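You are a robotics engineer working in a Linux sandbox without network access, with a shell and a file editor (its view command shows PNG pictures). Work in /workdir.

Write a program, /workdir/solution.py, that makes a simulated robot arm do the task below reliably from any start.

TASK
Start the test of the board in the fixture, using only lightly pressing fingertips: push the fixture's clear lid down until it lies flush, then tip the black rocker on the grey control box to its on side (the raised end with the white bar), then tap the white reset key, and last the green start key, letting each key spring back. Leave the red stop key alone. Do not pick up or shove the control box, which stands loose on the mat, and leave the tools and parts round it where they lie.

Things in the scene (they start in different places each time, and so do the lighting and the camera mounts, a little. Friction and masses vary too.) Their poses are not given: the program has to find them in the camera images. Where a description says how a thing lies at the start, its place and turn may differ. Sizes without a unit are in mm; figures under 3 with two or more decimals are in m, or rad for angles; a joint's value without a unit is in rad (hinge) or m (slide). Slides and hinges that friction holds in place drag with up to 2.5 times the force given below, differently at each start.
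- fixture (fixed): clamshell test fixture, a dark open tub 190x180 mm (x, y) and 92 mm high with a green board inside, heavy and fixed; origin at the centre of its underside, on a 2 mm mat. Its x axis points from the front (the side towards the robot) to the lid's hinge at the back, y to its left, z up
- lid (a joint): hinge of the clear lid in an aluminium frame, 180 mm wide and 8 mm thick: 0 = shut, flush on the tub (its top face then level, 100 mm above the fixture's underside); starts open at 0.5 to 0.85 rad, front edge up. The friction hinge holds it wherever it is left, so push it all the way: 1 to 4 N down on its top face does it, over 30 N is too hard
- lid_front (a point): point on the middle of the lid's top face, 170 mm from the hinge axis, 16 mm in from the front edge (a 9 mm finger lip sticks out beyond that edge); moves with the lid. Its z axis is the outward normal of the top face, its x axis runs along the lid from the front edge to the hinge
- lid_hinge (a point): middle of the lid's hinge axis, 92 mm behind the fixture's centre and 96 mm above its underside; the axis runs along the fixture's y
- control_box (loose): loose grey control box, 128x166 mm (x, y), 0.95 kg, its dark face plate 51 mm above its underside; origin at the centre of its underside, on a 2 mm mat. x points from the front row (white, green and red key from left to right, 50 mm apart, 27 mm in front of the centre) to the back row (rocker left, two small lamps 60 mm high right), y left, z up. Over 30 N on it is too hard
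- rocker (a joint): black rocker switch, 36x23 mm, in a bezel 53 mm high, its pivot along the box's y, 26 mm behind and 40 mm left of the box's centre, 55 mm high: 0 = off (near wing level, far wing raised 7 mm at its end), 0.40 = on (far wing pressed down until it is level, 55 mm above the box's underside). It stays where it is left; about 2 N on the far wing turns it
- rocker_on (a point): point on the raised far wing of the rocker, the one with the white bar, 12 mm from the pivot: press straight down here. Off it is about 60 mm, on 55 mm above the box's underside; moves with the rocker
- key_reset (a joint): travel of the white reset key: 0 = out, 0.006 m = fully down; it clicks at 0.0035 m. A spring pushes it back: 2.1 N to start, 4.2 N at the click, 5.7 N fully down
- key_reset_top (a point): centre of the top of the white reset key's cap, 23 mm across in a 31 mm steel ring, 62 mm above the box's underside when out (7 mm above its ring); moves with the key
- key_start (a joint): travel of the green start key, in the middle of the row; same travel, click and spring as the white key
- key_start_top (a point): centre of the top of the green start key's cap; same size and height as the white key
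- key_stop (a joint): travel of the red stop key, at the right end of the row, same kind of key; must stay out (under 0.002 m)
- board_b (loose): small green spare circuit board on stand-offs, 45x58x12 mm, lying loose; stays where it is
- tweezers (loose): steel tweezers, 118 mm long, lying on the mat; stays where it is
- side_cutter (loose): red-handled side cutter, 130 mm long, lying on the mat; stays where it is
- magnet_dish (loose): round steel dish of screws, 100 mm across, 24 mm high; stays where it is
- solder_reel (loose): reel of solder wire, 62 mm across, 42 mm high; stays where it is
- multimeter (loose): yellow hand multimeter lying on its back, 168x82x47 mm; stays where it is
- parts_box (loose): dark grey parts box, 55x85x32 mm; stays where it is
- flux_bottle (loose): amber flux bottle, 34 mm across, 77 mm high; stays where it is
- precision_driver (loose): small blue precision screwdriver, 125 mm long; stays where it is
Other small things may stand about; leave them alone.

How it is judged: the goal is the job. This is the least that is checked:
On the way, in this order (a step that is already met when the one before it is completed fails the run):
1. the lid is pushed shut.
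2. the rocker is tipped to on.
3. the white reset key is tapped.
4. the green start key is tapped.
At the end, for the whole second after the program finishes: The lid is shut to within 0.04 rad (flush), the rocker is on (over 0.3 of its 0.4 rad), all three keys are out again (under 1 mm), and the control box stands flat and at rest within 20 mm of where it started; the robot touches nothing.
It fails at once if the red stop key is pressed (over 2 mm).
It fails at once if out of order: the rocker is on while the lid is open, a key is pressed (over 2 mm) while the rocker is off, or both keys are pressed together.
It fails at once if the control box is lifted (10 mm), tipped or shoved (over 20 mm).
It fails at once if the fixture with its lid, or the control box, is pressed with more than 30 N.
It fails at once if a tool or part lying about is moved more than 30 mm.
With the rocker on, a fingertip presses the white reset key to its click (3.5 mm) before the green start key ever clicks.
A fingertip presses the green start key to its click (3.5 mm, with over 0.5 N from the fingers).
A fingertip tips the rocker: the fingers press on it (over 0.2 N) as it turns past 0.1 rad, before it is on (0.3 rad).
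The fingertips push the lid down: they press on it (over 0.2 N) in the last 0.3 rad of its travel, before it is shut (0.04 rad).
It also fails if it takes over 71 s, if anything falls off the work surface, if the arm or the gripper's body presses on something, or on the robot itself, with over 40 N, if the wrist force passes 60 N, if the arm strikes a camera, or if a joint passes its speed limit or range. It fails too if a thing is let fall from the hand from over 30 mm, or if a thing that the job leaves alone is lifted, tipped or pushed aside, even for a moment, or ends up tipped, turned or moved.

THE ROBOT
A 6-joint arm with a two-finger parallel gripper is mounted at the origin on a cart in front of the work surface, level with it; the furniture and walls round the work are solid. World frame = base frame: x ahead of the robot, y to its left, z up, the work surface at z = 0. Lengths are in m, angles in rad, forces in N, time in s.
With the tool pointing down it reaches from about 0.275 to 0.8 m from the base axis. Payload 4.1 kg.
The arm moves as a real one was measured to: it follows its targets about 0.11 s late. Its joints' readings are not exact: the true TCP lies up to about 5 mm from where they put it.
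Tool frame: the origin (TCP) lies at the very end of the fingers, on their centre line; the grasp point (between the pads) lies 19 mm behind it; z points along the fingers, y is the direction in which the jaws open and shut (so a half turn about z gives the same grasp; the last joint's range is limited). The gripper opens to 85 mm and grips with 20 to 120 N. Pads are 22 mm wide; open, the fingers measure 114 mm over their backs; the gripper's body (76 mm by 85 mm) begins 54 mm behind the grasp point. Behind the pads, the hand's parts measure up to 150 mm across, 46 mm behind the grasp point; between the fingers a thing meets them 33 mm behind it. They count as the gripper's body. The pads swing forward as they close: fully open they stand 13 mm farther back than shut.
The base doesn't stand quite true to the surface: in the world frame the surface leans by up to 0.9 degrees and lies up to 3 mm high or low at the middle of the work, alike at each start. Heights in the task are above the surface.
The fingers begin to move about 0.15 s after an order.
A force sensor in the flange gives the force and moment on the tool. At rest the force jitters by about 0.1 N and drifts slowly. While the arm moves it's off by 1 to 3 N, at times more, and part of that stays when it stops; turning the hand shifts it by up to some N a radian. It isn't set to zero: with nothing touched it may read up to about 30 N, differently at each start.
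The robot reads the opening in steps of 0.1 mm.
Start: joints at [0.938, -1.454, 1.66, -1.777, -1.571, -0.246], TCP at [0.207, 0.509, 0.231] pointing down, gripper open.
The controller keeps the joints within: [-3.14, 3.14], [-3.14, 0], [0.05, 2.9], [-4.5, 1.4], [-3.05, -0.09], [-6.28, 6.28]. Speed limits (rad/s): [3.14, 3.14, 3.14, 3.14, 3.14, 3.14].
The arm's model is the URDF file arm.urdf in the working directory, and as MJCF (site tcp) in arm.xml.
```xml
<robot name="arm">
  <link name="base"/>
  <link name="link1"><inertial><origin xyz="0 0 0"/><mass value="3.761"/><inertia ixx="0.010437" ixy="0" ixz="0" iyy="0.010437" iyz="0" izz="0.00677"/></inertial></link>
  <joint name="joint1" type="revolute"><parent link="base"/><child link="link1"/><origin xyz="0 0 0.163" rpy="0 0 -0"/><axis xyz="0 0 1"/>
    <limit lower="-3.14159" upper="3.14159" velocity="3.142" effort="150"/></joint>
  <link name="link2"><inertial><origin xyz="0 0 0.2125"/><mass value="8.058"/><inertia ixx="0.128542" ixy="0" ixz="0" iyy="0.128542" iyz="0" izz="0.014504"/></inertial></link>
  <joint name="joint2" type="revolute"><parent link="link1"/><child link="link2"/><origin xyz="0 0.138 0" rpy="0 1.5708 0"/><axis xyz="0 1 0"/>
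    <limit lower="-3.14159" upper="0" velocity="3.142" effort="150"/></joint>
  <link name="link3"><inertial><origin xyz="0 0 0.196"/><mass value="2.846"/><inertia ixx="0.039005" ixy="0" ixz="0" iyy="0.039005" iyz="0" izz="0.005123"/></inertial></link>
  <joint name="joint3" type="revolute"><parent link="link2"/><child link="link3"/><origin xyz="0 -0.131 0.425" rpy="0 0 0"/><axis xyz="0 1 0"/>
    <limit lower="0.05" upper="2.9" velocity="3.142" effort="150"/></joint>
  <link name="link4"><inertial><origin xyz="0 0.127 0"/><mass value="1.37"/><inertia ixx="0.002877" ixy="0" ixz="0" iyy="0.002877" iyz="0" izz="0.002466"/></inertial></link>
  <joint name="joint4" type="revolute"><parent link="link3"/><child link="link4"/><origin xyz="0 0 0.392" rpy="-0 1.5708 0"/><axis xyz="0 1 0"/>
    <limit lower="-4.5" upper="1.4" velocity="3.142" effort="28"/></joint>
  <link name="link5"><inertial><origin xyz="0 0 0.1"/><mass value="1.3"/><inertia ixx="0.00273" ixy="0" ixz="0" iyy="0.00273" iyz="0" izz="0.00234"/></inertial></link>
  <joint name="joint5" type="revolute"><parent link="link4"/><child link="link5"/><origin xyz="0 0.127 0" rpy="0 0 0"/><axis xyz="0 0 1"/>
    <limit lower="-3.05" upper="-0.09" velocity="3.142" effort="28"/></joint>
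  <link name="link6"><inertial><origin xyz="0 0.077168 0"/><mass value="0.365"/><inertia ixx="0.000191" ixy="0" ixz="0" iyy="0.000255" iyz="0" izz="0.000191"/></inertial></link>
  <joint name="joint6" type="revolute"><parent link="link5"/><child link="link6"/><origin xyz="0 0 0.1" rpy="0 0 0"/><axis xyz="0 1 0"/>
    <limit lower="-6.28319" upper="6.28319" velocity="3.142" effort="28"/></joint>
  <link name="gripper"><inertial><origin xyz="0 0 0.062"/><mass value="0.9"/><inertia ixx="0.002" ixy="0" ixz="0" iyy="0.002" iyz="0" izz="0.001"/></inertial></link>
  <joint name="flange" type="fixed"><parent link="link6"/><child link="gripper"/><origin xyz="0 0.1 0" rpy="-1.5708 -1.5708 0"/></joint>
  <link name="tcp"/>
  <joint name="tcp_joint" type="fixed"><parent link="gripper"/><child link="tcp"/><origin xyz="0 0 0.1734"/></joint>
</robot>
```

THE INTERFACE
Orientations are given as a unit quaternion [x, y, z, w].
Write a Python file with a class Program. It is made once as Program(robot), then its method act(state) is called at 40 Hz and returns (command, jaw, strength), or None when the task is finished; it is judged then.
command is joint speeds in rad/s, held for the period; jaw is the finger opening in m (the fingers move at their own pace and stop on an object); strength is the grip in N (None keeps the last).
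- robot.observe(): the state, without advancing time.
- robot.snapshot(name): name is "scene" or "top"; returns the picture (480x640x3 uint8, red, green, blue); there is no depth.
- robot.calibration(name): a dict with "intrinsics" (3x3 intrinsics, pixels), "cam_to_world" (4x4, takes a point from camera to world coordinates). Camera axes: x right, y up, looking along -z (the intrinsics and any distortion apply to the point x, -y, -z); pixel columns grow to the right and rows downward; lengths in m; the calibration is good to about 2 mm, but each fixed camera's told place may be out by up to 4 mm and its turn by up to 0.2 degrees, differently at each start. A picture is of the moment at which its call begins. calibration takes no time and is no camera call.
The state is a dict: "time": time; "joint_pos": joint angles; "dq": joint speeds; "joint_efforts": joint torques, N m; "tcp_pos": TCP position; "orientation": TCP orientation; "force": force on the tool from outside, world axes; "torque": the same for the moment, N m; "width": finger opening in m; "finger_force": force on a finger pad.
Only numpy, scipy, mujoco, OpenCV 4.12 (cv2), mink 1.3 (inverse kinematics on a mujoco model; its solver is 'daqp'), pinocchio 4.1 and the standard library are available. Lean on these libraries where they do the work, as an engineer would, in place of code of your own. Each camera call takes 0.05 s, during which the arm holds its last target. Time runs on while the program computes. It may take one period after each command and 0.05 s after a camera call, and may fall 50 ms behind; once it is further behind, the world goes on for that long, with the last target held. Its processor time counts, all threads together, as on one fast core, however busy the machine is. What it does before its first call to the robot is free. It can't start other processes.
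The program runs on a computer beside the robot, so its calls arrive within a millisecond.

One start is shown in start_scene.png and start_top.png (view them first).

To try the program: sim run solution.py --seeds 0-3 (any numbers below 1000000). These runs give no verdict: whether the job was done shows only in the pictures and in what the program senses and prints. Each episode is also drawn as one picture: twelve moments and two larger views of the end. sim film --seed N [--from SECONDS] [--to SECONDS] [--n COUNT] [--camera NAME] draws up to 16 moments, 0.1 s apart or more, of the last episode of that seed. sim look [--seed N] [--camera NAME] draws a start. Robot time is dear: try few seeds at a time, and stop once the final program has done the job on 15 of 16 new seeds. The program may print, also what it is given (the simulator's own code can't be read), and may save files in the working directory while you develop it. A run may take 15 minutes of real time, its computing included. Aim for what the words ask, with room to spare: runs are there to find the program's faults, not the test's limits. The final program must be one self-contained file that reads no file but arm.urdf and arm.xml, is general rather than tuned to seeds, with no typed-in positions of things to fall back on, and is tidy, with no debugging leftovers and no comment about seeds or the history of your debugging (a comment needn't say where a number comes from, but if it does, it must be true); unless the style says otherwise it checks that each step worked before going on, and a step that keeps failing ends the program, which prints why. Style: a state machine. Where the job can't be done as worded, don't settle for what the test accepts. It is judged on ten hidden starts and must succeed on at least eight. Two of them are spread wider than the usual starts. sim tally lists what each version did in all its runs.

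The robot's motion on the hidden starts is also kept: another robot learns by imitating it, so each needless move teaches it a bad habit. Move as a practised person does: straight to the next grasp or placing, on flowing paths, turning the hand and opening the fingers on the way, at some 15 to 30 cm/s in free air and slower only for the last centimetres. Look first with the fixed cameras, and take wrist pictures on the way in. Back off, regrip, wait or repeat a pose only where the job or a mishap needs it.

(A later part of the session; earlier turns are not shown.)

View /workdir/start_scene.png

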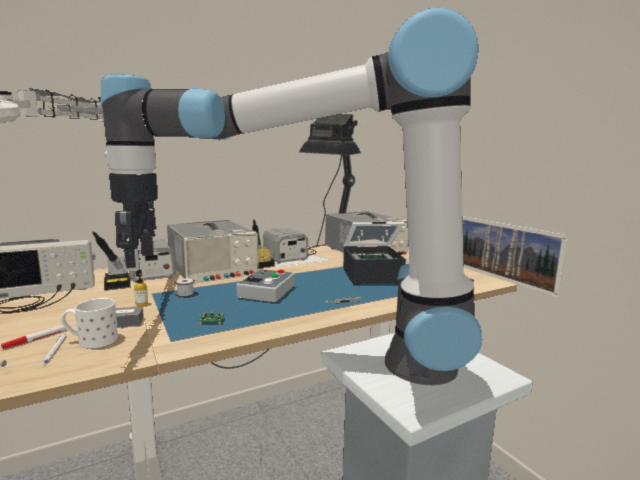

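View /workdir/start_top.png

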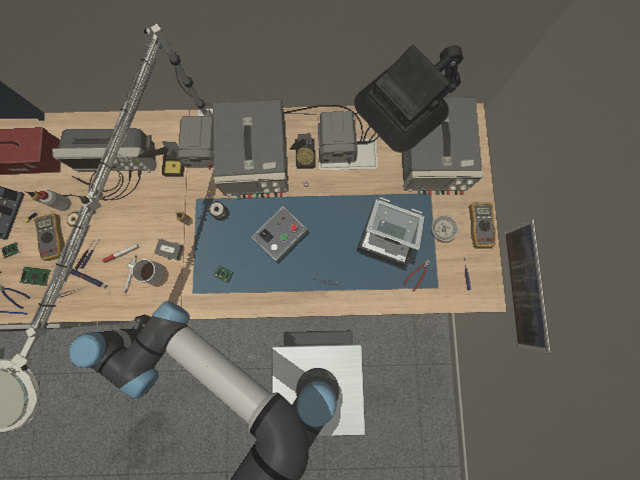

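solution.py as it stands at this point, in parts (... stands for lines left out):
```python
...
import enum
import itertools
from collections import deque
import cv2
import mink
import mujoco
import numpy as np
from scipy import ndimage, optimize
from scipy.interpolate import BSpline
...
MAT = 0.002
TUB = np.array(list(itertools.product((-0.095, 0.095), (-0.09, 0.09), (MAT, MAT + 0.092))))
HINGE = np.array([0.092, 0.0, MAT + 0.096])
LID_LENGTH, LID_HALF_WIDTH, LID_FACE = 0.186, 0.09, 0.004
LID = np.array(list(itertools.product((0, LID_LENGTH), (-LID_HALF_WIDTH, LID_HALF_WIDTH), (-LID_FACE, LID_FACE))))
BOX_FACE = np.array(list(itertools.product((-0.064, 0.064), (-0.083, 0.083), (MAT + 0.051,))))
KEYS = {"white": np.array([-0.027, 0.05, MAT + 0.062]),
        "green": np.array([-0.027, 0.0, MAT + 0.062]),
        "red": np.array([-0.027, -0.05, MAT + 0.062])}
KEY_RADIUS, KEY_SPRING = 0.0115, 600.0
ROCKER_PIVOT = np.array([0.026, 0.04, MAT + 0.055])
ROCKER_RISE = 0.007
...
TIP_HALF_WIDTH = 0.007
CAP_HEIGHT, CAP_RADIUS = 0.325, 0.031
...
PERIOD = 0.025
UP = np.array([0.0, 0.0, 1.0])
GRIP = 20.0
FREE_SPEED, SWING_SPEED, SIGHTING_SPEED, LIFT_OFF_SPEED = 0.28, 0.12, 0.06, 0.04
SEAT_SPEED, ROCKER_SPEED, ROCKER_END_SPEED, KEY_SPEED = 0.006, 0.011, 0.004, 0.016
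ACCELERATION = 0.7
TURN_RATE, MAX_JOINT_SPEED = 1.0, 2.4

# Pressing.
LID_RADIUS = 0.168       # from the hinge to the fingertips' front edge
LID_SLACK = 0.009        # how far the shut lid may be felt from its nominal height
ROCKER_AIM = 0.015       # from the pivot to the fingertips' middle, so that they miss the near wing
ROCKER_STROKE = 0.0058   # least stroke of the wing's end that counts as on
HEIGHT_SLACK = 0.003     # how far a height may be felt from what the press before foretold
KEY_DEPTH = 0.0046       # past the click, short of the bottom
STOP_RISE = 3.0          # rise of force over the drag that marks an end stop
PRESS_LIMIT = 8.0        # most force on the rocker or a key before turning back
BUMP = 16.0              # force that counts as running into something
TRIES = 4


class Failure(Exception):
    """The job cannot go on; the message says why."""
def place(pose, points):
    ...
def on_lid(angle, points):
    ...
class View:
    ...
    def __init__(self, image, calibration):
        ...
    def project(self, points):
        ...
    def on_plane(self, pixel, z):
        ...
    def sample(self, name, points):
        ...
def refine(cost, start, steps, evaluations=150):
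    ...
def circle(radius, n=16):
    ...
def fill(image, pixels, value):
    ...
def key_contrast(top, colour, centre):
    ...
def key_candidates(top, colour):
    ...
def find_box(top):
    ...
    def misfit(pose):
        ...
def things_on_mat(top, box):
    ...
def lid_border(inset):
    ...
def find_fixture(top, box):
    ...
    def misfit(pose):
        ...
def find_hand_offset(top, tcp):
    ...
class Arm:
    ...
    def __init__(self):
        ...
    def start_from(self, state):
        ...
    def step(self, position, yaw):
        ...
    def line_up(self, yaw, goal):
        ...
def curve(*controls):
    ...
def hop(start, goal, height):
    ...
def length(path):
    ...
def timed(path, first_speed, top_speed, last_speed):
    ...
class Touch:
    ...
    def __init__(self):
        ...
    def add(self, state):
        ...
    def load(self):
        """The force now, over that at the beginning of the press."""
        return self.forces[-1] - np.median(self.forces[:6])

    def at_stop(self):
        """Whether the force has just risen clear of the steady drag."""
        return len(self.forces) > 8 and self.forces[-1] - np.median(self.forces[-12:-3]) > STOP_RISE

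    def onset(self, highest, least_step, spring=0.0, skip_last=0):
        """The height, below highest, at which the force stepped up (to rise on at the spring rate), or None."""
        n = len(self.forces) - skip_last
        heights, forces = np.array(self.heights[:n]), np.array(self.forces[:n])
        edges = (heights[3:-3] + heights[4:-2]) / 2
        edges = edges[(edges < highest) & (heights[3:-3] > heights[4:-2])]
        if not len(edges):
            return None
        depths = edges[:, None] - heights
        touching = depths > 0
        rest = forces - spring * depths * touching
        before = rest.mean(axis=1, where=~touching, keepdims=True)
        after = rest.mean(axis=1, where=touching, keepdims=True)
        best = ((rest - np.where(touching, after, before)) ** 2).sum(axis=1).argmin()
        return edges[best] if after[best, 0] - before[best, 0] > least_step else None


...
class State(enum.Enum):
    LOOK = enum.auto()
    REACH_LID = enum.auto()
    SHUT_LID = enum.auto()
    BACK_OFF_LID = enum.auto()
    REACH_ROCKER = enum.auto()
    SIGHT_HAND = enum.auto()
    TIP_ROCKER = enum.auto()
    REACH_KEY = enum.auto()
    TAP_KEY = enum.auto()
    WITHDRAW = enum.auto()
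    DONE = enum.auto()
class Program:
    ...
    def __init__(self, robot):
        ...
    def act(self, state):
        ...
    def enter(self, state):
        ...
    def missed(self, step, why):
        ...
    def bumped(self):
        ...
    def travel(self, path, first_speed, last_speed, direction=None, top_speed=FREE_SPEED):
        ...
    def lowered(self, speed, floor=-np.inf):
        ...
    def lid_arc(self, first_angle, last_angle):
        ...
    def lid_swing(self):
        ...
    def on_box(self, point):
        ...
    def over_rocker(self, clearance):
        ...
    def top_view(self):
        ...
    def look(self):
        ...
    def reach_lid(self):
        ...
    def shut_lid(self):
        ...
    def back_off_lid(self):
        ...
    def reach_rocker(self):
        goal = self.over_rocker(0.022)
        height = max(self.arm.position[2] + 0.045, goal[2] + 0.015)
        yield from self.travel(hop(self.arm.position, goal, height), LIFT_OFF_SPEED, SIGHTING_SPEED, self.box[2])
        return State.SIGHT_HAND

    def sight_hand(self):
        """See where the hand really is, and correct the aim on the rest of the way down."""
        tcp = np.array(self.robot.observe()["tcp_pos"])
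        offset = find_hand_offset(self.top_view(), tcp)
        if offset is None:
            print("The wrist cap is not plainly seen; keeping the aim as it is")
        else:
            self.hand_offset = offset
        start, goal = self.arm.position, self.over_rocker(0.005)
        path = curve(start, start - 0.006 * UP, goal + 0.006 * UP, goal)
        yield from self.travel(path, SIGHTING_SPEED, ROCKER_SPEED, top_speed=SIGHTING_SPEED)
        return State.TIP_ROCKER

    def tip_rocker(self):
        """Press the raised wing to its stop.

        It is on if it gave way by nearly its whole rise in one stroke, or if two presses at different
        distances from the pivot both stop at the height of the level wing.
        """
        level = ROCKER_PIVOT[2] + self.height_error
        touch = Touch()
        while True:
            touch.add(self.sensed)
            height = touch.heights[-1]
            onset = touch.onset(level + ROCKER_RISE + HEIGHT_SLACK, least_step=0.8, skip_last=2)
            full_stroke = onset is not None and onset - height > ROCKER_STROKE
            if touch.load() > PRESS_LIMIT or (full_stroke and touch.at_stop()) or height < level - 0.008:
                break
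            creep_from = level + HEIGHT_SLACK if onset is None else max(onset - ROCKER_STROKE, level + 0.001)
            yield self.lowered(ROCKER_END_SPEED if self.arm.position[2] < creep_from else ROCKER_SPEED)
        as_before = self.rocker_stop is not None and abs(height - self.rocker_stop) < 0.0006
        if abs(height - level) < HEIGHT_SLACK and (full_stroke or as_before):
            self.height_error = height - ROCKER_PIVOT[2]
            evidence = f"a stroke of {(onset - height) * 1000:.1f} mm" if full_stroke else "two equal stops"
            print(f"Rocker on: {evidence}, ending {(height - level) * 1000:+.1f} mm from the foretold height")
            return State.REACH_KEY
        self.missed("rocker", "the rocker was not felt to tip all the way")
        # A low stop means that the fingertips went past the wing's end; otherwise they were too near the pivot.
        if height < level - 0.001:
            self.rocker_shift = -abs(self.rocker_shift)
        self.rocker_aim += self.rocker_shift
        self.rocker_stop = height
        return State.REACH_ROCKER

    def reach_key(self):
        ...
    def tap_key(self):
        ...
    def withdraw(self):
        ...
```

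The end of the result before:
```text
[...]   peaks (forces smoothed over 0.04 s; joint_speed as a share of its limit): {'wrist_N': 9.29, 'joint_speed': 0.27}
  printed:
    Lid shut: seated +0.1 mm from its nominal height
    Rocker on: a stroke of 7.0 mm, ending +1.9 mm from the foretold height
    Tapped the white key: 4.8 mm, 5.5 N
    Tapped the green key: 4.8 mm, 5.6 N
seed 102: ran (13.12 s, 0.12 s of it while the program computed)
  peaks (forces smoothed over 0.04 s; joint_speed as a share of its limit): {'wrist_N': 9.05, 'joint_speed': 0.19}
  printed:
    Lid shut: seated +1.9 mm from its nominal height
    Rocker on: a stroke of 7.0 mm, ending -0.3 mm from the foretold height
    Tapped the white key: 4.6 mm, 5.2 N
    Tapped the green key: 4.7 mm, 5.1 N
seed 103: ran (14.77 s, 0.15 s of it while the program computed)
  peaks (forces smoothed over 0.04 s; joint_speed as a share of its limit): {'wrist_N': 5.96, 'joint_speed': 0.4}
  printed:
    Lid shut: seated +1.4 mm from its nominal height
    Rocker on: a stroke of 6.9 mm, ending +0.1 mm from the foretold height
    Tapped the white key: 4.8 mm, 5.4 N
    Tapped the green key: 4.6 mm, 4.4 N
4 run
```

```bash
cd /workdir; sim run solution.py --seeds 104-109 | grep -v drawn;  sim run solution.py --seeds 110-115 | grep -v drawn; ls pics | tail -30
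```

```text
seed 104: ran (13.21 s, 0.16 s of it while the program computed)
  peaks (forces smoothed over 0.04 s; joint_speed as a share of its limit): {'wrist_N': 7.95, 'joint_speed': 0.19}
  printed:
    Lid shut: seated +3.4 mm from its nominal height
    Rocker on: a stroke of 6.9 mm, ending -2.7 mm from the foretold height
    Tapped the white key: 4.7 mm, 4.3 N
    Tapped the green key: 4.7 mm, 4.9 N
seed 105: ran (13.24 s, 0.12 s of it while the program computed)
  peaks (forces smoothed over 0.04 s; joint_speed as a share of its limit): {'wrist_N': 7.83, 'joint_speed': 0.21}
  printed:
    Lid shut: seated +1.3 mm from its nominal height
    Rocker on: a stroke of 7.1 mm, ending +0.2 mm from the foretold height
    Tapped the white key: 4.7 mm, 5.6 N
    Tapped the green key: 4.6 mm, 5.4 N
seed 106: ran (13.47 s, 0.07 s of it while the program computed)
  peaks (forces smoothed over 0.04 s; joint_speed as a share of its limit): {'wrist_N': 8.93, 'joint_speed': 0.21}
  printed:
    Lid shut: seated +2.3 mm from its nominal height
    Rocker on: a stroke of 7.0 mm, ending -1.2 mm from the foretold height
    Tapped the white key: 4.8 mm, 5.1 N
    Tapped the green key: 4.8 mm, 4.9 N
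seed 107: ran (14.55 s, 0.1 s of it while the program computed)
  peaks (forces smoothed over 0.04 s; joint_speed as a share of its limit): {'wrist_N': 7.97, 'joint_speed': 0.23}
  printed:
    Lid shut: seated +0.7 mm from its nominal height
    Rocker on: a stroke of 6.9 mm, ending +2.0 mm from the foretold height
    Tapped the white key: 4.7 mm, 5.2 N
    Tapped the green key: 4.7 mm, 4.9 N
seed 108: ran (13.84 s, 0.12 s of it while the program computed)
  peaks (forces smoothed over 0.04 s; joint_speed as a share of its limit): {'wrist_N': 8.94, 'joint_speed': 0.21}
  printed:
    Lid shut: seated +1.4 mm from its nominal height
    Rocker on: a stroke of 7.0 mm, ending +1.1 mm from the foretold height
    Tapped the white key: 4.7 mm, 4.9 N
    Tapped the green key: 4.7 mm, 5.3 N
seed 109: ran (14.84 s, 0.09 s of it while the program computed)
  peaks (forces smoothed over 0.04 s; joint_speed as a share of its limit): {'wrist_N': 9.24, 'joint_speed': 0.27}
  printed:
    Lid shut: seated +0.5 mm from its nominal height
    Rocker on: a stroke of 6.9 mm, ending +2.5 mm from the foretold height
    Tapped the white key: 4.7 mm, 5.2 N
    Tapped the green key: 4.7 mm, 5.2 N
6 run
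seed 110: ran (14.48 s, 0.08 s of it while the program computed)
  peaks (forces smoothed over 0.04 s; joint_speed as a share of its limit): {'wrist_N': 9.01, 'joint_speed': 0.24}
  printed:
    Lid shut: seated +1.7 mm from its nominal height
    Rocker on: a stroke of 6.9 mm, ending -0.4 mm from the foretold height
    Tapped the white key: 4.6 mm, 5.4 N
    Tapped the green key: 4.6 mm, 5.2 N
seed 111: ran (14.36 s, 0.11 s of it while the program computed)
  peaks (forces smoothed over 0.04 s; joint_speed as a share of its limit): {'wrist_N': 7.33, 'joint_speed': 0.28}
  printed:
    Lid shut: seated +1.3 mm from its nominal height
    Rocker on: a stroke of 6.9 mm, ending +0.3 mm from the foretold height
    Tapped the white key: 4.6 mm, 4.7 N
    Tapped the green key: 4.7 mm, 5.0 N
seed 112: ran (13.32 s, 0.19 s of it while the program computed)
  peaks (forces smoothed over 0.04 s; joint_speed as a share of its limit): {'wrist_N': 8.82, 'joint_speed': 0.4}
  printed:
    Lid shut: seated +3.2 mm from its nominal height
    Rocker on: a stroke of 7.0 mm, ending -2.0 mm from the foretold height
    Tapped the white key: 4.7 mm, 5.1 N
    Tapped the green key: 4.6 mm, 4.9 N
seed 113: ran (14.63 s, 0.13 s of it while the program computed)
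  peaks (forces smoothed over 0.04 s; joint_speed as a share of its limit): {'wrist_N': 7.33, 'joint_speed': 0.34}
  printed:
    Lid shut: seated +0.1 mm from its nominal height
    Rocker on: a stroke of 7.0 mm, ending +3.0 mm from the foretold height
    Tapped the white key: 4.7 mm, 4.8 N
    Tapped the green key: 4.7 mm, 5.6 N
seed 114: ran (14.49 s, 0.17 s of it while the program computed)
  peaks (forces smoothed over 0.04 s; joint_speed as a share of its limit): {'wrist_N': 9.41, 'joint_speed': 0.4}
  printed:
    Lid shut: seated +1.3 mm from its nominal height
    Rocker on: a stroke of 6.9 mm, ending +0.1 mm from the foretold height
    Tapped the white key: 4.8 mm, 5.4 N
    Tapped the green key: 4.6 mm, 4.4 N
seed 115: ran (14.19 s, 0.12 s of it while the program computed)
  peaks (forces smoothed over 0.04 s; joint_speed as a share of its limit): {'wrist_N': 7.89, 'joint_speed': 0.43}
  printed:
    Lid shut: seated +1.8 mm from its nominal height
    Rocker on: a stroke of 7.1 mm, ending +1.6 mm from the foretold height
    Tapped the white key: 4.7 mm, 5.0 N
    Tapped the green key: 4.6 mm, 5.2 N
6 run
film_26_4.png
film_26_8.png
film_31_0.png
film_31_15.png
film_31_3.png
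film_31_4.png
film_31_8.png
film_33_4.png
film_33_8.png
film_35_4.png
film_35_8.png
film_36_8.png
film_37_4.png
film_41_100.png
film_41_101.png
film_41_102.png
film_41_103.png
film_47_104.png
film_47_105.png
film_47_106.png
film_47_107.png
film_47_108.png
film_47_109.png
film_53_110.png
film_53_111.png
film_53_112.png
film_53_113.png
film_53_114.png
film_53_115.png
look_1.png
```

```bash
cd /workdir; python - <<'E'
s=open('solution.py').read()
def rep(a,b):
    global s
    assert s.count(a)==1,a
    s=s.replace(a,b)
rep("spring=0.0, skip_last=0):","spring=0.0, ignore_last=0.0):")
rep('''at which the force stepped up (to rise on at the spring rate), or None."""
        n = len(self.forces) - skip_last
        heights, forces = np.array(self.heights[:n]), np.array(self.forces[:n])
''','''at which the force stepped up, or None if it has not.

        After the step the force rises at the spring rate. The last ignore_last of the way down is left out.
        """
        heights, forces = np.array(self.heights), np.array(self.forces)
        kept = heights >= heights.min() + ignore_last
        heights, forces = heights[kept], forces[kept]
''')
rep('''least_step=0.8, skip_last=2)
            full_stroke = onset is not None and onset - height > ROCKER_STROKE
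            if touch.load() > PRESS_LIMIT or (full_stroke and touch.at_stop()) or height < level - 0.008:
''','''least_step=0.8, ignore_last=0.0006)
            if touch.load() > PRESS_LIMIT or height < level - 2 * HEIGHT_SLACK:
''')
rep("creep_from = level + HEIGHT_SLACK if","creep_from = level + HEIGHT_SLACK / 2 if")
rep('''        as_before = self.rocker_stop is not None and abs(height - self.rocker_stop) < 0.0006
        if abs(height - level) < HEIGHT_SLACK and (full_stroke or as_before):
''','''        full_stroke = onset is not None and ROCKER_STROKE < onset - height < ROCKER_RISE + 0.0015
        as_before = self.rocker_stop is not None and abs(height - self.rocker_stop) < 0.0006
        if (full_stroke and abs(height - level) < HEIGHT_SLACK) or (as_before and abs(height - level) < 0.003):
''')
rep("HEIGHT_SLACK = 0.003    # how far a height may be felt from what the press before foretold","HEIGHT_SLACK = 0.0055    # how far the rocker may be felt from the height that the lid foretold")
rep("self.over_rocker(0.005)","self.over_rocker(HEIGHT_SLACK + 0.001)")
rep("self.over_rocker(0.022)","self.over_rocker(0.024)")
rep("# most force on the rocker or a key before turning back","# force that marks the rocker's stop, and the most put on a key")
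rep("marks an end stop","marks the lid's seat")
open('solution.py','w').write(s)
E
rm logs/*; cat solution.py logger.py > t2.py; sim run t2.py --seeds 3,104,113 | grep -v drawn; python plot.py logs/*.pkl
```

View /workdir/m.png

```text
seed 3: ran (13.13 s, 0.13 s of it while the program computed)
  peaks (forces smoothed over 0.04 s; joint_speed as a share of its limit): {'wrist_N': 8.0, 'joint_speed': 0.23}
  printed:
    Lid shut: seated +3.3 mm from its nominal height
    Rocker on: a stroke of 6.8 mm, ending -1.8 mm from the foretold height
    Tapped the white key: 4.7 mm, 5.1 N
    Tapped the green key: 4.7 mm, 4.9 N
    logs/0.4501.pkl [ 0.45  -0.127 -0.405] [ 0.526  0.23  -0.239  0.656]
seed 104: ran (13.21 s, 0.16 s of it while the program computed)
  peaks (forces smoothed over 0.04 s; joint_speed as a share of its limit): {'wrist_N': 7.95, 'joint_speed': 0.19}
  printed:
    Lid shut: seated +3.4 mm from its nominal height
    Rocker on: a stroke of 6.9 mm, ending -2.7 mm from the foretold height
    Tapped the white key: 4.7 mm, 4.3 N
    Tapped the green key: 4.7 mm, 4.9 N
    logs/0.5362.pkl [ 0.536 -0.157 -0.035] [0.468 0.176 0.174 0.552]
seed 113: ran (14.63 s, 0.13 s of it while the program computed)
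  peaks (forces smoothed over 0.04 s; joint_speed as a share of its limit): {'wrist_N': 7.33, 'joint_speed': 0.34}
  printed:
    Lid shut: seated +0.1 mm from its nominal height
    Rocker on: a stroke of 7.0 mm, ending +3.0 mm from the foretold height
    Tapped the white key: 4.7 mm, 4.8 N
    Tapped the green key: 4.7 mm, 5.6 N
    logs/0.5043.pkl [0.504 0.184 1.744] [ 0.59  -0.204 -0.031  0.692]
3 run
Traceback (most recent call last):
  File "<stdin>", line 31, in <module>
  File "<stdin>", line 4, in rep
AssertionError: HEIGHT_SLACK = 0.003    # how far a height may be felt from what the press before foretold
```

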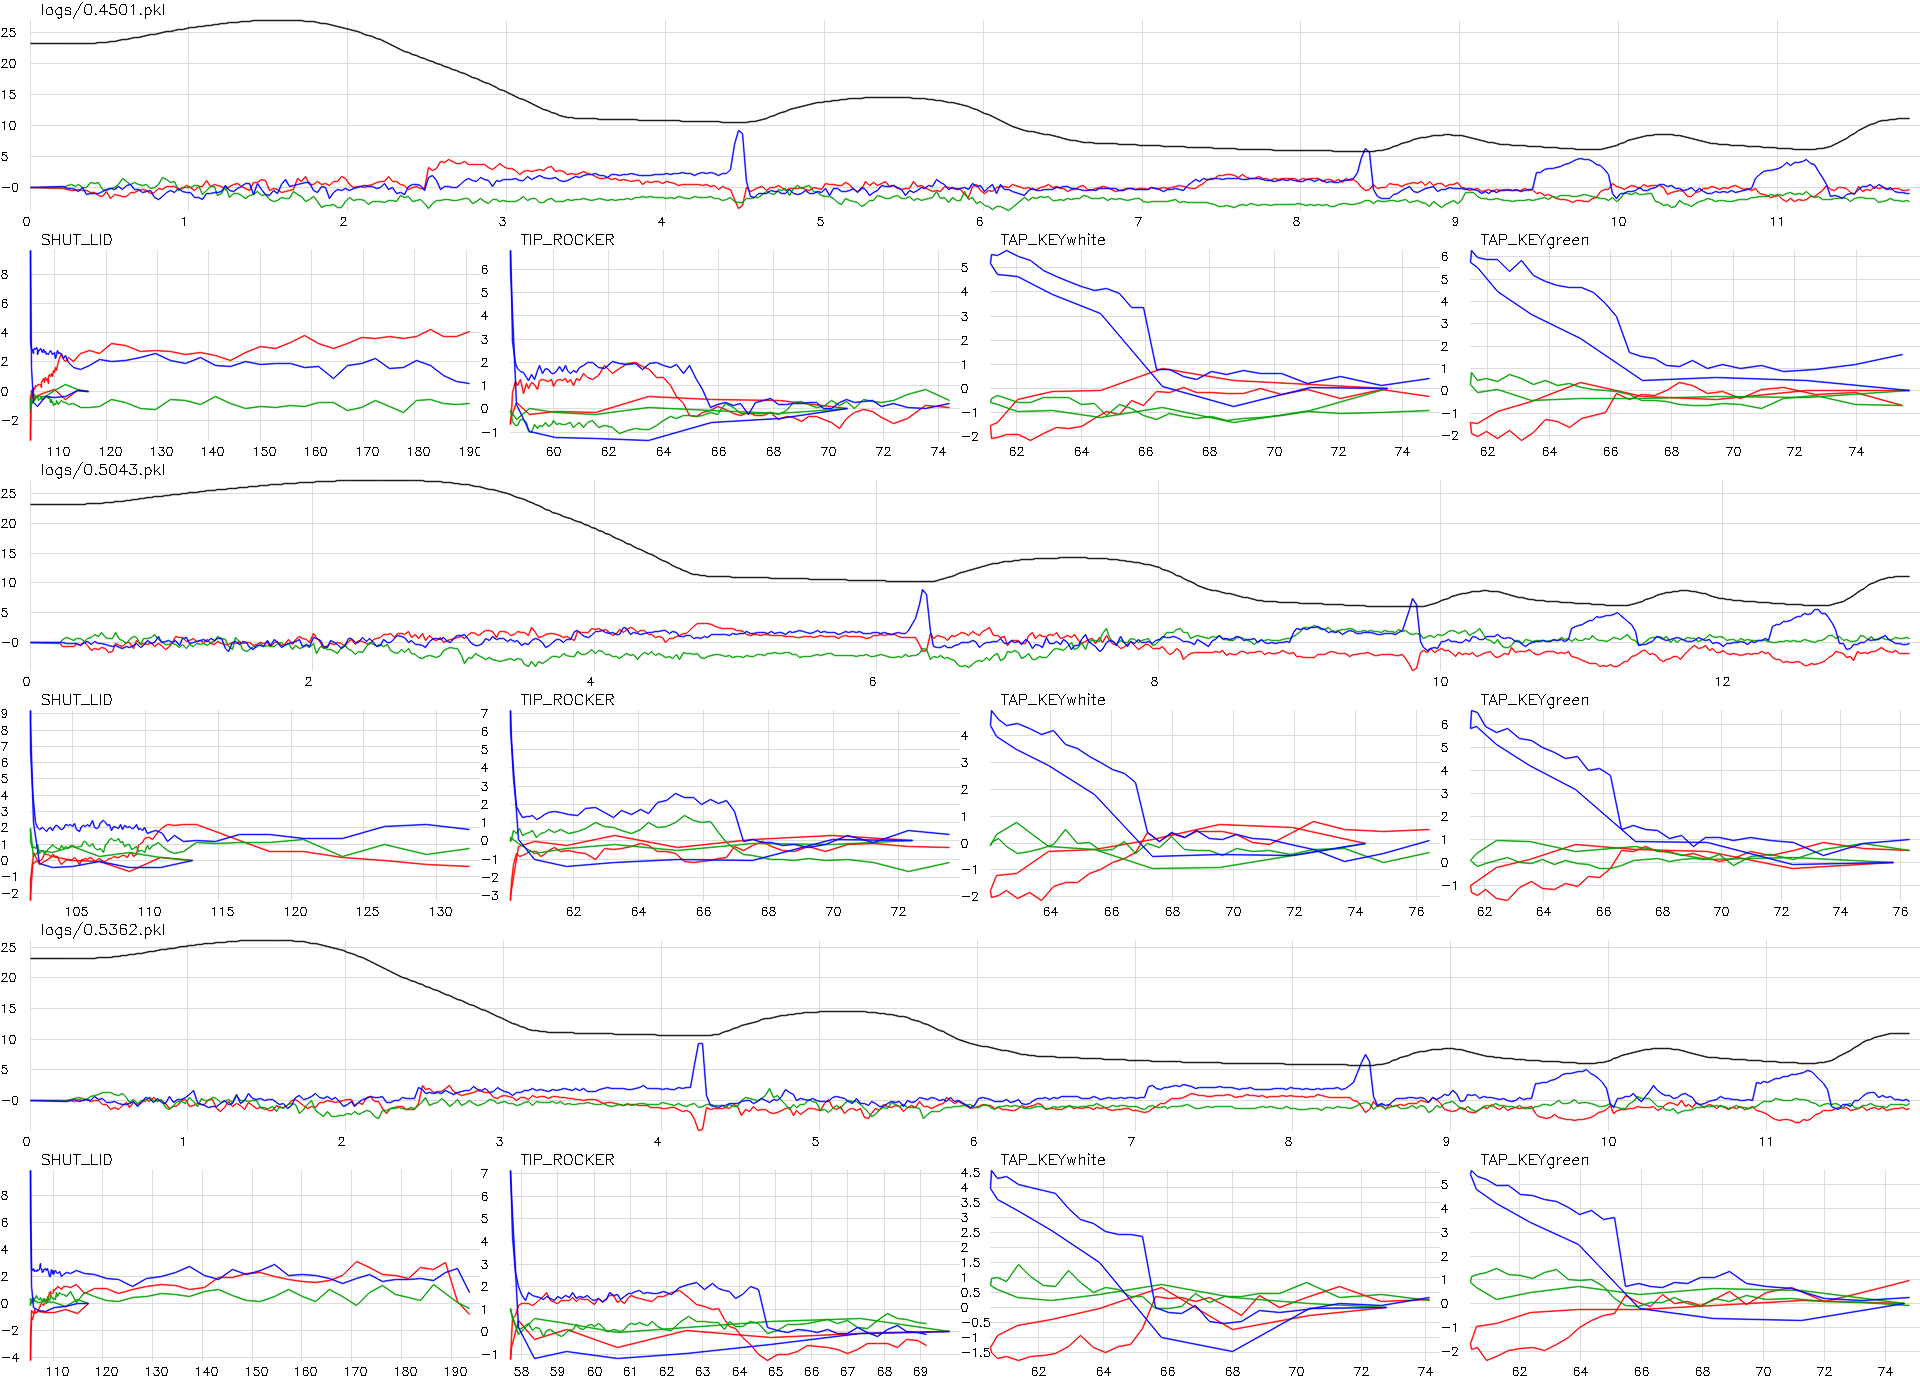

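```bash
cd /workdir; python - <<'E' || exit
import re
s=open('solution.py').read()
def rep(a,b):
    global s
    assert s.count(a)==1,a
    s=s.replace(a,b)
rep("spring=0.0, skip_last=0):","spring=0.0, ignore_last=0.0):")
rep('''at which the force stepped up (to rise on at the spring rate), or None."""
        n = len(self.forces) - skip_last
        heights, forces = np.array(self.heights[:n]), np.array(self.forces[:n])
''','''at which the force stepped up, or None if it has not.

        After the step the force rises at the spring rate. The last ignore_last of the way down is left out.
        """
        heights, forces = np.array(self.heights), np.array(self.forces)
        kept = heights >= heights.min() + ignore_last
        heights, forces = heights[kept], forces[kept]
''')
rep('''least_step=0.8, skip_last=2)
            full_stroke = onset is not None and onset - height > ROCKER_STROKE
            if touch.load() > PRESS_LIMIT or (full_stroke and touch.at_stop()) or height < level - 0.008:
''','''least_step=0.8, ignore_last=0.0006)
            if touch.load() > PRESS_LIMIT or height < level - 2 * HEIGHT_SLACK:
''')
rep("creep_from = level + HEIGHT_SLACK if","creep_from = level + HEIGHT_SLACK / 2 if")
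rep('''        as_before = self.rocker_stop is not None and abs(height - self.rocker_stop) < 0.0006
        if abs(height - level) < HEIGHT_SLACK and (full_stroke or as_before):
''','''        full_stroke = onset is not None and ROCKER_STROKE < onset - height < ROCKER_RISE + 0.0015
        as_before = self.rocker_stop is not None and abs(height - self.rocker_stop) < 0.0006
        if (full_stroke and abs(height - level) < HEIGHT_SLACK) or (as_before and abs(height - level) < 0.003):
''')
s=re.sub(r"HEIGHT_SLACK = .*","HEIGHT_SLACK = 0.0055    # how far the rocker may be felt from the height that the lid foretold",s)
rep("self.over_rocker(0.005)","self.over_rocker(HEIGHT_SLACK + 0.001)")
rep("self.over_rocker(0.022)","self.over_rocker(0.024)")
rep("# most force on the rocker or a key before turning back","# force that marks the rocker's stop, and ends a press on a key")
rep("marks an end stop","marks the lid's seat")
open('solution.py','w').write(s)
E
sed -n '1,52p;225,$p' solution.py; sim run solution.py --seeds 200-203 | grep -v drawn
```

```text
"""Start the board test: shut the fixture's lid, tip the rocker on, tap reset, tap start.

One picture from the top camera gives the poses of the fixture and the control box; a second one, on
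the way down to the rocker, shows the wrist and so takes out most of the camera's and the arm's errors.
All pressing is done with the shut fingertips pointing down. Each press is ended and checked by the
wrist force, and the height felt in one press tells the next where to slow down.
"""
import enum
import itertools
from collections import deque

import cv2
import mink
import mujoco
import numpy as np
from scipy import ndimage, optimize
from scipy.interpolate import BSpline

# Shapes, in the frames of the fixture and the control box, with heights above the work surface.
MAT = 0.002
TUB = np.array(list(itertools.product((-0.095, 0.095), (-0.09, 0.09), (MAT, MAT + 0.092))))
HINGE = np.array([0.092, 0.0, MAT + 0.096])
LID_LENGTH, LID_HALF_WIDTH, LID_FACE = 0.186, 0.09, 0.004
LID = np.array(list(itertools.product((0, LID_LENGTH), (-LID_HALF_WIDTH, LID_HALF_WIDTH), (-LID_FACE, LID_FACE))))
BOX_FACE = np.array(list(itertools.product((-0.064, 0.064), (-0.083, 0.083), (MAT + 0.051,))))
KEYS = {"white": np.array([-0.027, 0.05, MAT + 0.062]),
        "green": np.array([-0.027, 0.0, MAT + 0.062]),
        "red": np.array([-0.027, -0.05, MAT + 0.062])}
KEY_RADIUS, KEY_SPRING = 0.0115, 600.0
ROCKER_PIVOT = np.array([0.026, 0.04, MAT + 0.055])
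ROCKER_RISE = 0.007

# The hand: half the flat of the fingertips, and the round blue wrist cap on the tool's axis.
TIP_HALF_WIDTH = 0.007
CAP_HEIGHT, CAP_RADIUS = 0.325, 0.031

# Motion.
PERIOD = 0.025
UP = np.array([0.0, 0.0, 1.0])
GRIP = 20.0
FREE_SPEED, SWING_SPEED, SIGHTING_SPEED, LIFT_OFF_SPEED = 0.28, 0.12, 0.06, 0.04
SEAT_SPEED, ROCKER_SPEED, ROCKER_END_SPEED, KEY_SPEED = 0.006, 0.011, 0.004, 0.016
ACCELERATION = 0.7
TURN_RATE, MAX_JOINT_SPEED = 1.0, 2.4

# Pressing.
LID_RADIUS = 0.168       # from the hinge to the fingertips' front edge
LID_SLACK = 0.009        # how far the shut lid may be felt from its nominal height
ROCKER_AIM = 0.015       # from the pivot to the fingertips' middle, so that they miss the near wing
ROCKER_STROKE = 0.0058   # least stroke of the wing's end that counts as on
HEIGHT_SLACK = 0.0055    # how far the rocker may be felt from the height that the lid foretold
KEY_DEPTH = 0.0046       # past the click, short of the bottom
# ---------------------------------------------------------------- moving

class Arm:
    """Turns fingertip targets, with the tool pointing down, into joint speeds."""

    def __init__(self):
        self.configuration = mink.Configuration(mujoco.MjModel.from_xml_path("arm.xml"))
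        self.task = mink.FrameTask("tcp", "site", position_cost=1.0, orientation_cost=0.5)
        self.limits = [mink.ConfigurationLimit(self.configuration.model)]
        self.position = self.yaw = None

    def start_from(self, state):
        self.configuration.update(state["joint_pos"])
        self.position = np.array(state["tcp_pos"])
        self.yaw = 2 * np.arctan2(state["orientation"][1], state["orientation"][0])

    def step(self, position, yaw):
        self.position, self.yaw = position, yaw
        down = mink.SO3(np.array([0.0, np.cos(yaw / 2), np.sin(yaw / 2), 0.0]))
        self.task.set_target(mink.SE3.from_rotation_and_translation(down, position))
        speeds = mink.solve_ik(self.configuration, [self.task], PERIOD, "daqp", damping=1e-6, limits=self.limits)
        speeds /= max(1.0, np.abs(speeds).max() / MAX_JOINT_SPEED)
        self.configuration.integrate_inplace(speeds, PERIOD)
        return speeds

    def line_up(self, yaw, goal):
        """The hand's yaw at goal, along the given direction, and the turn of the last joint that it takes."""
        swing = np.arctan2(goal[1], goal[0]) - np.arctan2(self.position[1], self.position[0])
        turn = (yaw - self.yaw - swing + np.pi / 2) % np.pi - np.pi / 2
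        return self.yaw + swing + turn, turn


def curve(*controls):
    """Points along the B-spline with these control points."""
    degree = min(3, len(controls) - 1)
    knots = np.r_[[0] * degree, np.linspace(0, 1, len(controls) - degree + 1), [1] * degree]
    return BSpline(knots, np.array(controls), degree)(np.linspace(0, 1, 200))


def hop(start, goal, height):
    """A path that leaves start straight up, arches over below the given height and comes straight down on goal."""
    return curve(start, start + 0.015 * UP, [*start[:2], height], [*goal[:2], height], goal)


def length(path):
    return np.linalg.norm(np.diff(path, axis=0), axis=1).sum()


def timed(path, first_speed, top_speed, last_speed):
    """One point of the path for each period, with limited acceleration along it and round its bends."""
    chords = np.diff(path, axis=0)
    ds = np.linalg.norm(chords, axis=1)
    bend = np.linalg.norm(np.diff(chords / ds[:, None], axis=0), axis=1) / ds[1:]
    squared = np.r_[first_speed ** 2, np.minimum(top_speed ** 2, ACCELERATION / (bend + 1e-6)), last_speed ** 2]
    gain = 2 * ACCELERATION * np.r_[0, np.cumsum(ds)]
    squared = np.minimum.accumulate(squared - gain) + gain
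    squared = np.minimum.accumulate((squared + gain)[::-1])[::-1] - gain
    speed = np.sqrt(np.maximum(squared, 0))
    times = np.r_[0, np.cumsum(2 * ds / (speed[1:] + speed[:-1]))]
    ticks = np.linspace(0, times[-1], max(2, round(times[-1] / PERIOD) + 1))[1:]
    return np.column_stack([np.interp(ticks, times, axis) for axis in path.T])


# ---------------------------------------------------------------- feeling

class Touch:
    """Fingertip heights and upward forces along one downward press."""

    def __init__(self):
        self.heights, self.forces = [], []

    def add(self, state):
        self.heights.append(state["tcp_pos"][2])
        self.forces.append(state["force"][2])

    def load(self):
        """The force now, over that at the beginning of the press."""
        return self.forces[-1] - np.median(self.forces[:6])

    def at_stop(self):
        """Whether the force has just risen clear of the steady drag."""
        return len(self.forces) > 8 and self.forces[-1] - np.median(self.forces[-12:-3]) > STOP_RISE

    def onset(self, highest, least_step, spring=0.0, ignore_last=0.0):
        """The height, below highest, at which the force stepped up, or None if it has not.

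        After the step the force rises at the spring rate. The last ignore_last of the way down is left out.
        """
        heights, forces = np.array(self.heights), np.array(self.forces)
        kept = heights >= heights.min() + ignore_last
        heights, forces = heights[kept], forces[kept]
        edges = (heights[3:-3] + heights[4:-2]) / 2
        edges = edges[(edges < highest) & (heights[3:-3] > heights[4:-2])]
        if not len(edges):
            return None
        depths = edges[:, None] - heights
        touching = depths > 0
        rest = forces - spring * depths * touching
        before = rest.mean(axis=1, where=~touching, keepdims=True)
        after = rest.mean(axis=1, where=touching, keepdims=True)
        best = ((rest - np.where(touching, after, before)) ** 2).sum(axis=1).argmin()
        return edges[best] if after[best, 0] - before[best, 0] > least_step else None


# ---------------------------------------------------------------- the job

class State(enum.Enum):
    LOOK = enum.auto()
    REACH_LID = enum.auto()
    SHUT_LID = enum.auto()
    BACK_OFF_LID = enum.auto()
    REACH_ROCKER = enum.auto()
    SIGHT_HAND = enum.auto()
    TIP_ROCKER = enum.auto()
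    REACH_KEY = enum.auto()
    TAP_KEY = enum.auto()
    WITHDRAW = enum.auto()
    DONE = enum.auto()


class Program:
    """A state machine. Each state's handler yields one (position, yaw) a period and returns the next state."""

    def __init__(self, robot):
        self.robot = robot
        self.arm = Arm()
        self.handlers = {State.LOOK: self.look,
                         State.REACH_LID: self.reach_lid,
                         State.SHUT_LID: self.shut_lid,
                         State.BACK_OFF_LID: self.back_off_lid,
                         State.REACH_ROCKER: self.reach_rocker,
                         State.SIGHT_HAND: self.sight_hand,
                         State.TIP_ROCKER: self.tip_rocker,
                         State.REACH_KEY: self.reach_key,
                         State.TAP_KEY: self.tap_key,
                         State.WITHDRAW: self.withdraw}
        self.state = State.LOOK
        self.running = self.look()
        self.sensed = None
        self.recent_forces = deque(maxlen=10)
        self.unloaded = None             # upward force read with nothing touched
        self.misses = {}
        self.box = self.fixture = None
        self.hand_offset = np.zeros(3)   # the hand as the top camera sees it, less as the joints put it
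        self.height_error = 0.0          # felt height less nominal height at the last press
        self.lid_radius = LID_RADIUS
        self.rocker_aim = ROCKER_AIM
        self.rocker_shift = 0.006        # change of aim after a doubtful stroke
        self.rocker_stop = None          # height at which that stroke ended
        self.keys_to_tap = ["white", "green"]

    def act(self, state):
        self.sensed = state
        self.recent_forces.append(np.array(state["force"]))
        if self.unloaded is None:
            self.unloaded = state["force"][2]
            self.arm.start_from(state)
        while self.state is not State.DONE:
            try:
                return self.arm.step(*next(self.running)), 0.0, GRIP
            except StopIteration as finished:
                self.enter(finished.value)
            except Failure as failure:
                print(f"Giving up in {self.state.name}: {failure}")
                self.enter(State.DONE if self.state is State.LOOK else State.WITHDRAW)
        return None

    def enter(self, state):
        self.state = state
        self.running = None if state is State.DONE else self.handlers[state]()

    def missed(self, step, why):
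        """Note a failed try at a step, and give up when it keeps failing."""
        self.misses[step] = self.misses.get(step, 0) + 1
        if self.misses[step] >= TRIES:
            raise Failure(f"{why}, after {TRIES} tries")
        print(f"Trying again: {why}")

    def bumped(self):
        now, earlier = self.recent_forces[-1], self.recent_forces[0]
        return now[2] - self.unloaded > BUMP or np.linalg.norm((now - earlier)[:2]) > BUMP

    def travel(self, path, first_speed, last_speed, direction=None, top_speed=FREE_SPEED):
        """Follow a path through free air, lining the hand up with direction on the way."""
        start_yaw = self.arm.yaw
        yaw, turn = (start_yaw, 0.0) if direction is None else self.arm.line_up(direction, path[-1])
        top_speed = min(top_speed, length(path) * TURN_RATE / max(abs(turn), 1e-3))
        points = timed(path, first_speed, top_speed, last_speed)
        progress = np.clip(np.linspace(-0.1, 1.1, len(points)), 0, 1)
        for tick, (point, u) in enumerate(zip(points, progress)):
            # The load of the press before takes the first ticks to fade.
            if tick > 6 and self.bumped():
                raise Failure("the hand ran into something")
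            yield point, start_yaw + (yaw - start_yaw) * u * u * (3 - 2 * u)

    def lowered(self, speed, floor=-np.inf):
        """The next target of a straight press down."""
        x, y, z = self.arm.position
        return np.array([x, y, max(z - speed * PERIOD, min(z, floor))]), self.arm.yaw

    def lid_arc(self, first_angle, last_angle):
        """Where the TCP goes as the fingertips' front edge rides on the lid between these angles."""
        edge = [on_lid(a, [self.lid_radius, 0, LID_FACE]) for a in np.linspace(first_angle, last_angle, 100)]
        return place(self.fixture, np.add(edge, [TIP_HALF_WIDTH, 0, 0]))

    def lid_swing(self):
        """The arc from a little above the open lid to just short of shut."""
        return self.lid_arc(self.fixture[3] + 0.08, LID_SLACK / self.lid_radius)

    def on_box(self, point):
        """The TCP target that puts the fingertips on a point of the control box."""
        return place(self.box, point) - self.hand_offset + self.height_error * UP

    def over_rocker(self, clearance):
        return self.on_box(ROCKER_PIVOT + [self.rocker_aim, 0, ROCKER_RISE + clearance])

    def top_view(self):
        return View(self.robot.snapshot("top"), self.robot.calibration("top"))

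    def look(self):
        while True:
            top = self.top_view()
            self.box = find_box(top)
            self.fixture = None if self.box is None else find_fixture(top, self.box)
            if self.fixture is not None:
                return State.REACH_LID
            self.missed("look", f"the {'control box' if self.box is None else 'open fixture'} is not to be seen")
            yield self.arm.position, self.arm.yaw

    def reach_lid(self):
        """Pass over the lid's raised front edge and run in along its normal."""
        start, swing = self.arm.position, self.lid_swing()
        normal = (swing[0] - swing[1]) / np.linalg.norm(swing[0] - swing[1])
        above = swing[0] + 0.075 * normal
        halfway = [*(start + above)[:2] / 2, above[2] + 0.01]
        path = curve(start, halfway, above, swing[0] + 0.03 * normal, swing[0])
        yield from self.travel(path, 0.0, SWING_SPEED, self.fixture[2])
        return State.SHUT_LID

    def shut_lid(self):
        """Swing the lid down about its hinge, then creep until it is felt to seat on the tub."""
        for point in timed(self.lid_swing(), SWING_SPEED, SWING_SPEED, SEAT_SPEED):
            if self.bumped():
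                self.missed("lid", "the lid jammed before it was shut")
                return State.BACK_OFF_LID
            yield point, self.arm.yaw
        shut = HINGE[2] + LID_FACE
        touch = Touch()
        while self.sensed["tcp_pos"][2] > shut - LID_SLACK:
            touch.add(self.sensed)
            if touch.at_stop() or self.bumped():
                if touch.heights[-1] > shut + LID_SLACK:
                    break
                self.height_error = touch.heights[-1] - shut
                print(f"Lid shut: seated {self.height_error * 1000:+.1f} mm from its nominal height")
                return State.REACH_ROCKER
            yield self.lowered(SEAT_SPEED)
        self.missed("lid", "the lid was not felt to seat at its shut height")
        return State.BACK_OFF_LID

    def back_off_lid(self):
        """Go back up the arc, to push again farther in from the lid's front edge."""
        way_back = [p for p in self.lid_swing()[::-20] if p[2] > self.arm.position[2]]
        self.lid_radius -= 0.015
        yield from self.travel(curve(self.arm.position, *way_back, self.lid_swing()[0]), LIFT_OFF_SPEED, 0.0)
        return State.SHUT_LID

    def reach_rocker(self):
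        goal = self.over_rocker(0.024)
        height = max(self.arm.position[2] + 0.045, goal[2] + 0.015)
        yield from self.travel(hop(self.arm.position, goal, height), LIFT_OFF_SPEED, SIGHTING_SPEED, self.box[2])
        return State.SIGHT_HAND

    def sight_hand(self):
        """See where the hand really is, and correct the aim on the rest of the way down."""
        tcp = np.array(self.robot.observe()["tcp_pos"])
        offset = find_hand_offset(self.top_view(), tcp)
        if offset is None:
            print("The wrist cap is not plainly seen; keeping the aim as it is")
        else:
            self.hand_offset = offset
        start, goal = self.arm.position, self.over_rocker(HEIGHT_SLACK + 0.001)
        path = curve(start, start - 0.006 * UP, goal + 0.006 * UP, goal)
        yield from self.travel(path, SIGHTING_SPEED, ROCKER_SPEED, top_speed=SIGHTING_SPEED)
        return State.TIP_ROCKER

    def tip_rocker(self):
        """Press the raised wing to its stop.

        It is on if it gave way by nearly its whole rise in one stroke, or if two presses at different
        distances from the pivot both stop at the height of the level wing.
        """
        level = ROCKER_PIVOT[2] + self.height_error
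        touch = Touch()
        while True:
            touch.add(self.sensed)
            height = touch.heights[-1]
            onset = touch.onset(level + ROCKER_RISE + HEIGHT_SLACK, least_step=0.8, ignore_last=0.0006)
            if touch.load() > PRESS_LIMIT or height < level - 2 * HEIGHT_SLACK:
                break
            creep_from = level + HEIGHT_SLACK / 2 if onset is None else max(onset - ROCKER_STROKE, level + 0.001)
            yield self.lowered(ROCKER_END_SPEED if self.arm.position[2] < creep_from else ROCKER_SPEED)
        full_stroke = onset is not None and ROCKER_STROKE < onset - height < ROCKER_RISE + 0.0015
        as_before = self.rocker_stop is not None and abs(height - self.rocker_stop) < 0.0006
        if (full_stroke and abs(height - level) < HEIGHT_SLACK) or (as_before and abs(height - level) < 0.003):
            self.height_error = height - ROCKER_PIVOT[2]
            evidence = f"a stroke of {(onset - height) * 1000:.1f} mm" if full_stroke else "two equal stops"
            print(f"Rocker on: {evidence}, ending {(height - level) * 1000:+.1f} mm from the foretold height")
            return State.REACH_KEY
        self.missed("rocker", "the rocker was not felt to tip all the way")
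        # A low stop means that the fingertips went past the wing's end; otherwise they were too near the pivot.
        if height < level - 0.001:
            self.rocker_shift = -abs(self.rocker_shift)
        self.rocker_aim += self.rocker_shift
        self.rocker_stop = height
        return State.REACH_ROCKER

    def reach_key(self):
        top = self.on_box(KEYS[self.keys_to_tap[0]])
        yield from self.travel(hop(self.arm.position, top + 0.004 * UP, top[2] + 0.022), LIFT_OFF_SPEED, KEY_SPEED)
        return State.TAP_KEY

    def tap_key(self):
        """Press the key against its spring until it is past the click."""
        key = self.keys_to_tap[0]
        expected = self.on_box(KEYS[key])[2]
        touch = Touch()
        for _ in range(round(1.5 / PERIOD)):
            touch.add(self.sensed)
            top = touch.onset(expected + 0.0035, least_step=1.0, spring=KEY_SPRING)
            if top is not None and top - touch.heights[-1] > KEY_DEPTH:
                self.height_error = top - KEYS[key][2]
                self.keys_to_tap.pop(0)
                print(f"Tapped the {key} key: {(top - touch.heights[-1]) * 1000:.1f} mm, {touch.load():.1f} N")
                return State.REACH_KEY if self.keys_to_tap else State.WITHDRAW
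            if touch.load() > PRESS_LIMIT:
                break
            yield self.lowered(KEY_SPEED, (expected if top is None else top) - KEY_DEPTH - 0.0008)
        self.missed(key, f"the {key} key was not felt to go down past its click")
        return State.REACH_KEY

    def withdraw(self):
        """Lift the hand clear and let it come to rest."""
        start = self.arm.position
        for point in timed(curve(start, start + 0.05 * UP), LIFT_OFF_SPEED, FREE_SPEED, 0.0):
            yield point, self.arm.yaw
        for _ in range(round(0.2 / PERIOD)):
            yield self.arm.position, self.arm.yaw
        return State.DONE
seed 200: ran (13.31 s, 0.08 s of it while the program computed)
  peaks (forces smoothed over 0.04 s; joint_speed as a share of its limit): {'wrist_N': 10.47, 'joint_speed': 0.43}
  printed:
    Lid shut: seated +2.9 mm from its nominal height
    Rocker on: a stroke of 7.1 mm, ending -1.9 mm from the foretold height
    Tapped the white key: 4.6 mm, 4.7 N
    Tapped the green key: 4.6 mm, 5.0 N
seed 201: ran (14.15 s, 0.07 s of it while the program computed)
  peaks (forces smoothed over 0.04 s; joint_speed as a share of its limit): {'wrist_N': 8.74, 'joint_speed': 0.18}
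  printed:
    Lid shut: seated +1.7 mm from its nominal height
    Rocker on: a stroke of 6.9 mm, ending -1.7 mm from the foretold height
    Tapped the white key: 4.8 mm, 4.8 N
    Tapped the green key: 4.6 mm, 4.9 N
seed 202: ran (14.67 s, 0.19 s of it while the program computed)
  peaks (forces smoothed over 0.04 s; joint_speed as a share of its limit): {'wrist_N': 9.86, 'joint_speed': 0.22}
  printed:
    Lid shut: seated +0.5 mm from its nominal height
    Rocker on: a stroke of 7.0 mm, ending +1.5 mm from the foretold height
    Tapped the white key: 4.7 mm, 5.1 N
    Tapped the green key: 4.8 mm, 4.9 N
seed 203: ran (13.57 s, 0.07 s of it while the program computed)
  peaks (forces smoothed over 0.04 s; joint_speed as a share of its limit): {'wrist_N': 7.98, 'joint_speed': 0.18}
  printed:
    Lid shut: seated +2.8 mm from its nominal height
    Rocker on: a stroke of 7.0 mm, ending -1.9 mm from the foretold height
    Tapped the white key: 4.7 mm, 4.8 N
    Tapped the green key: 4.7 mm, 4.8 N
4 run
```

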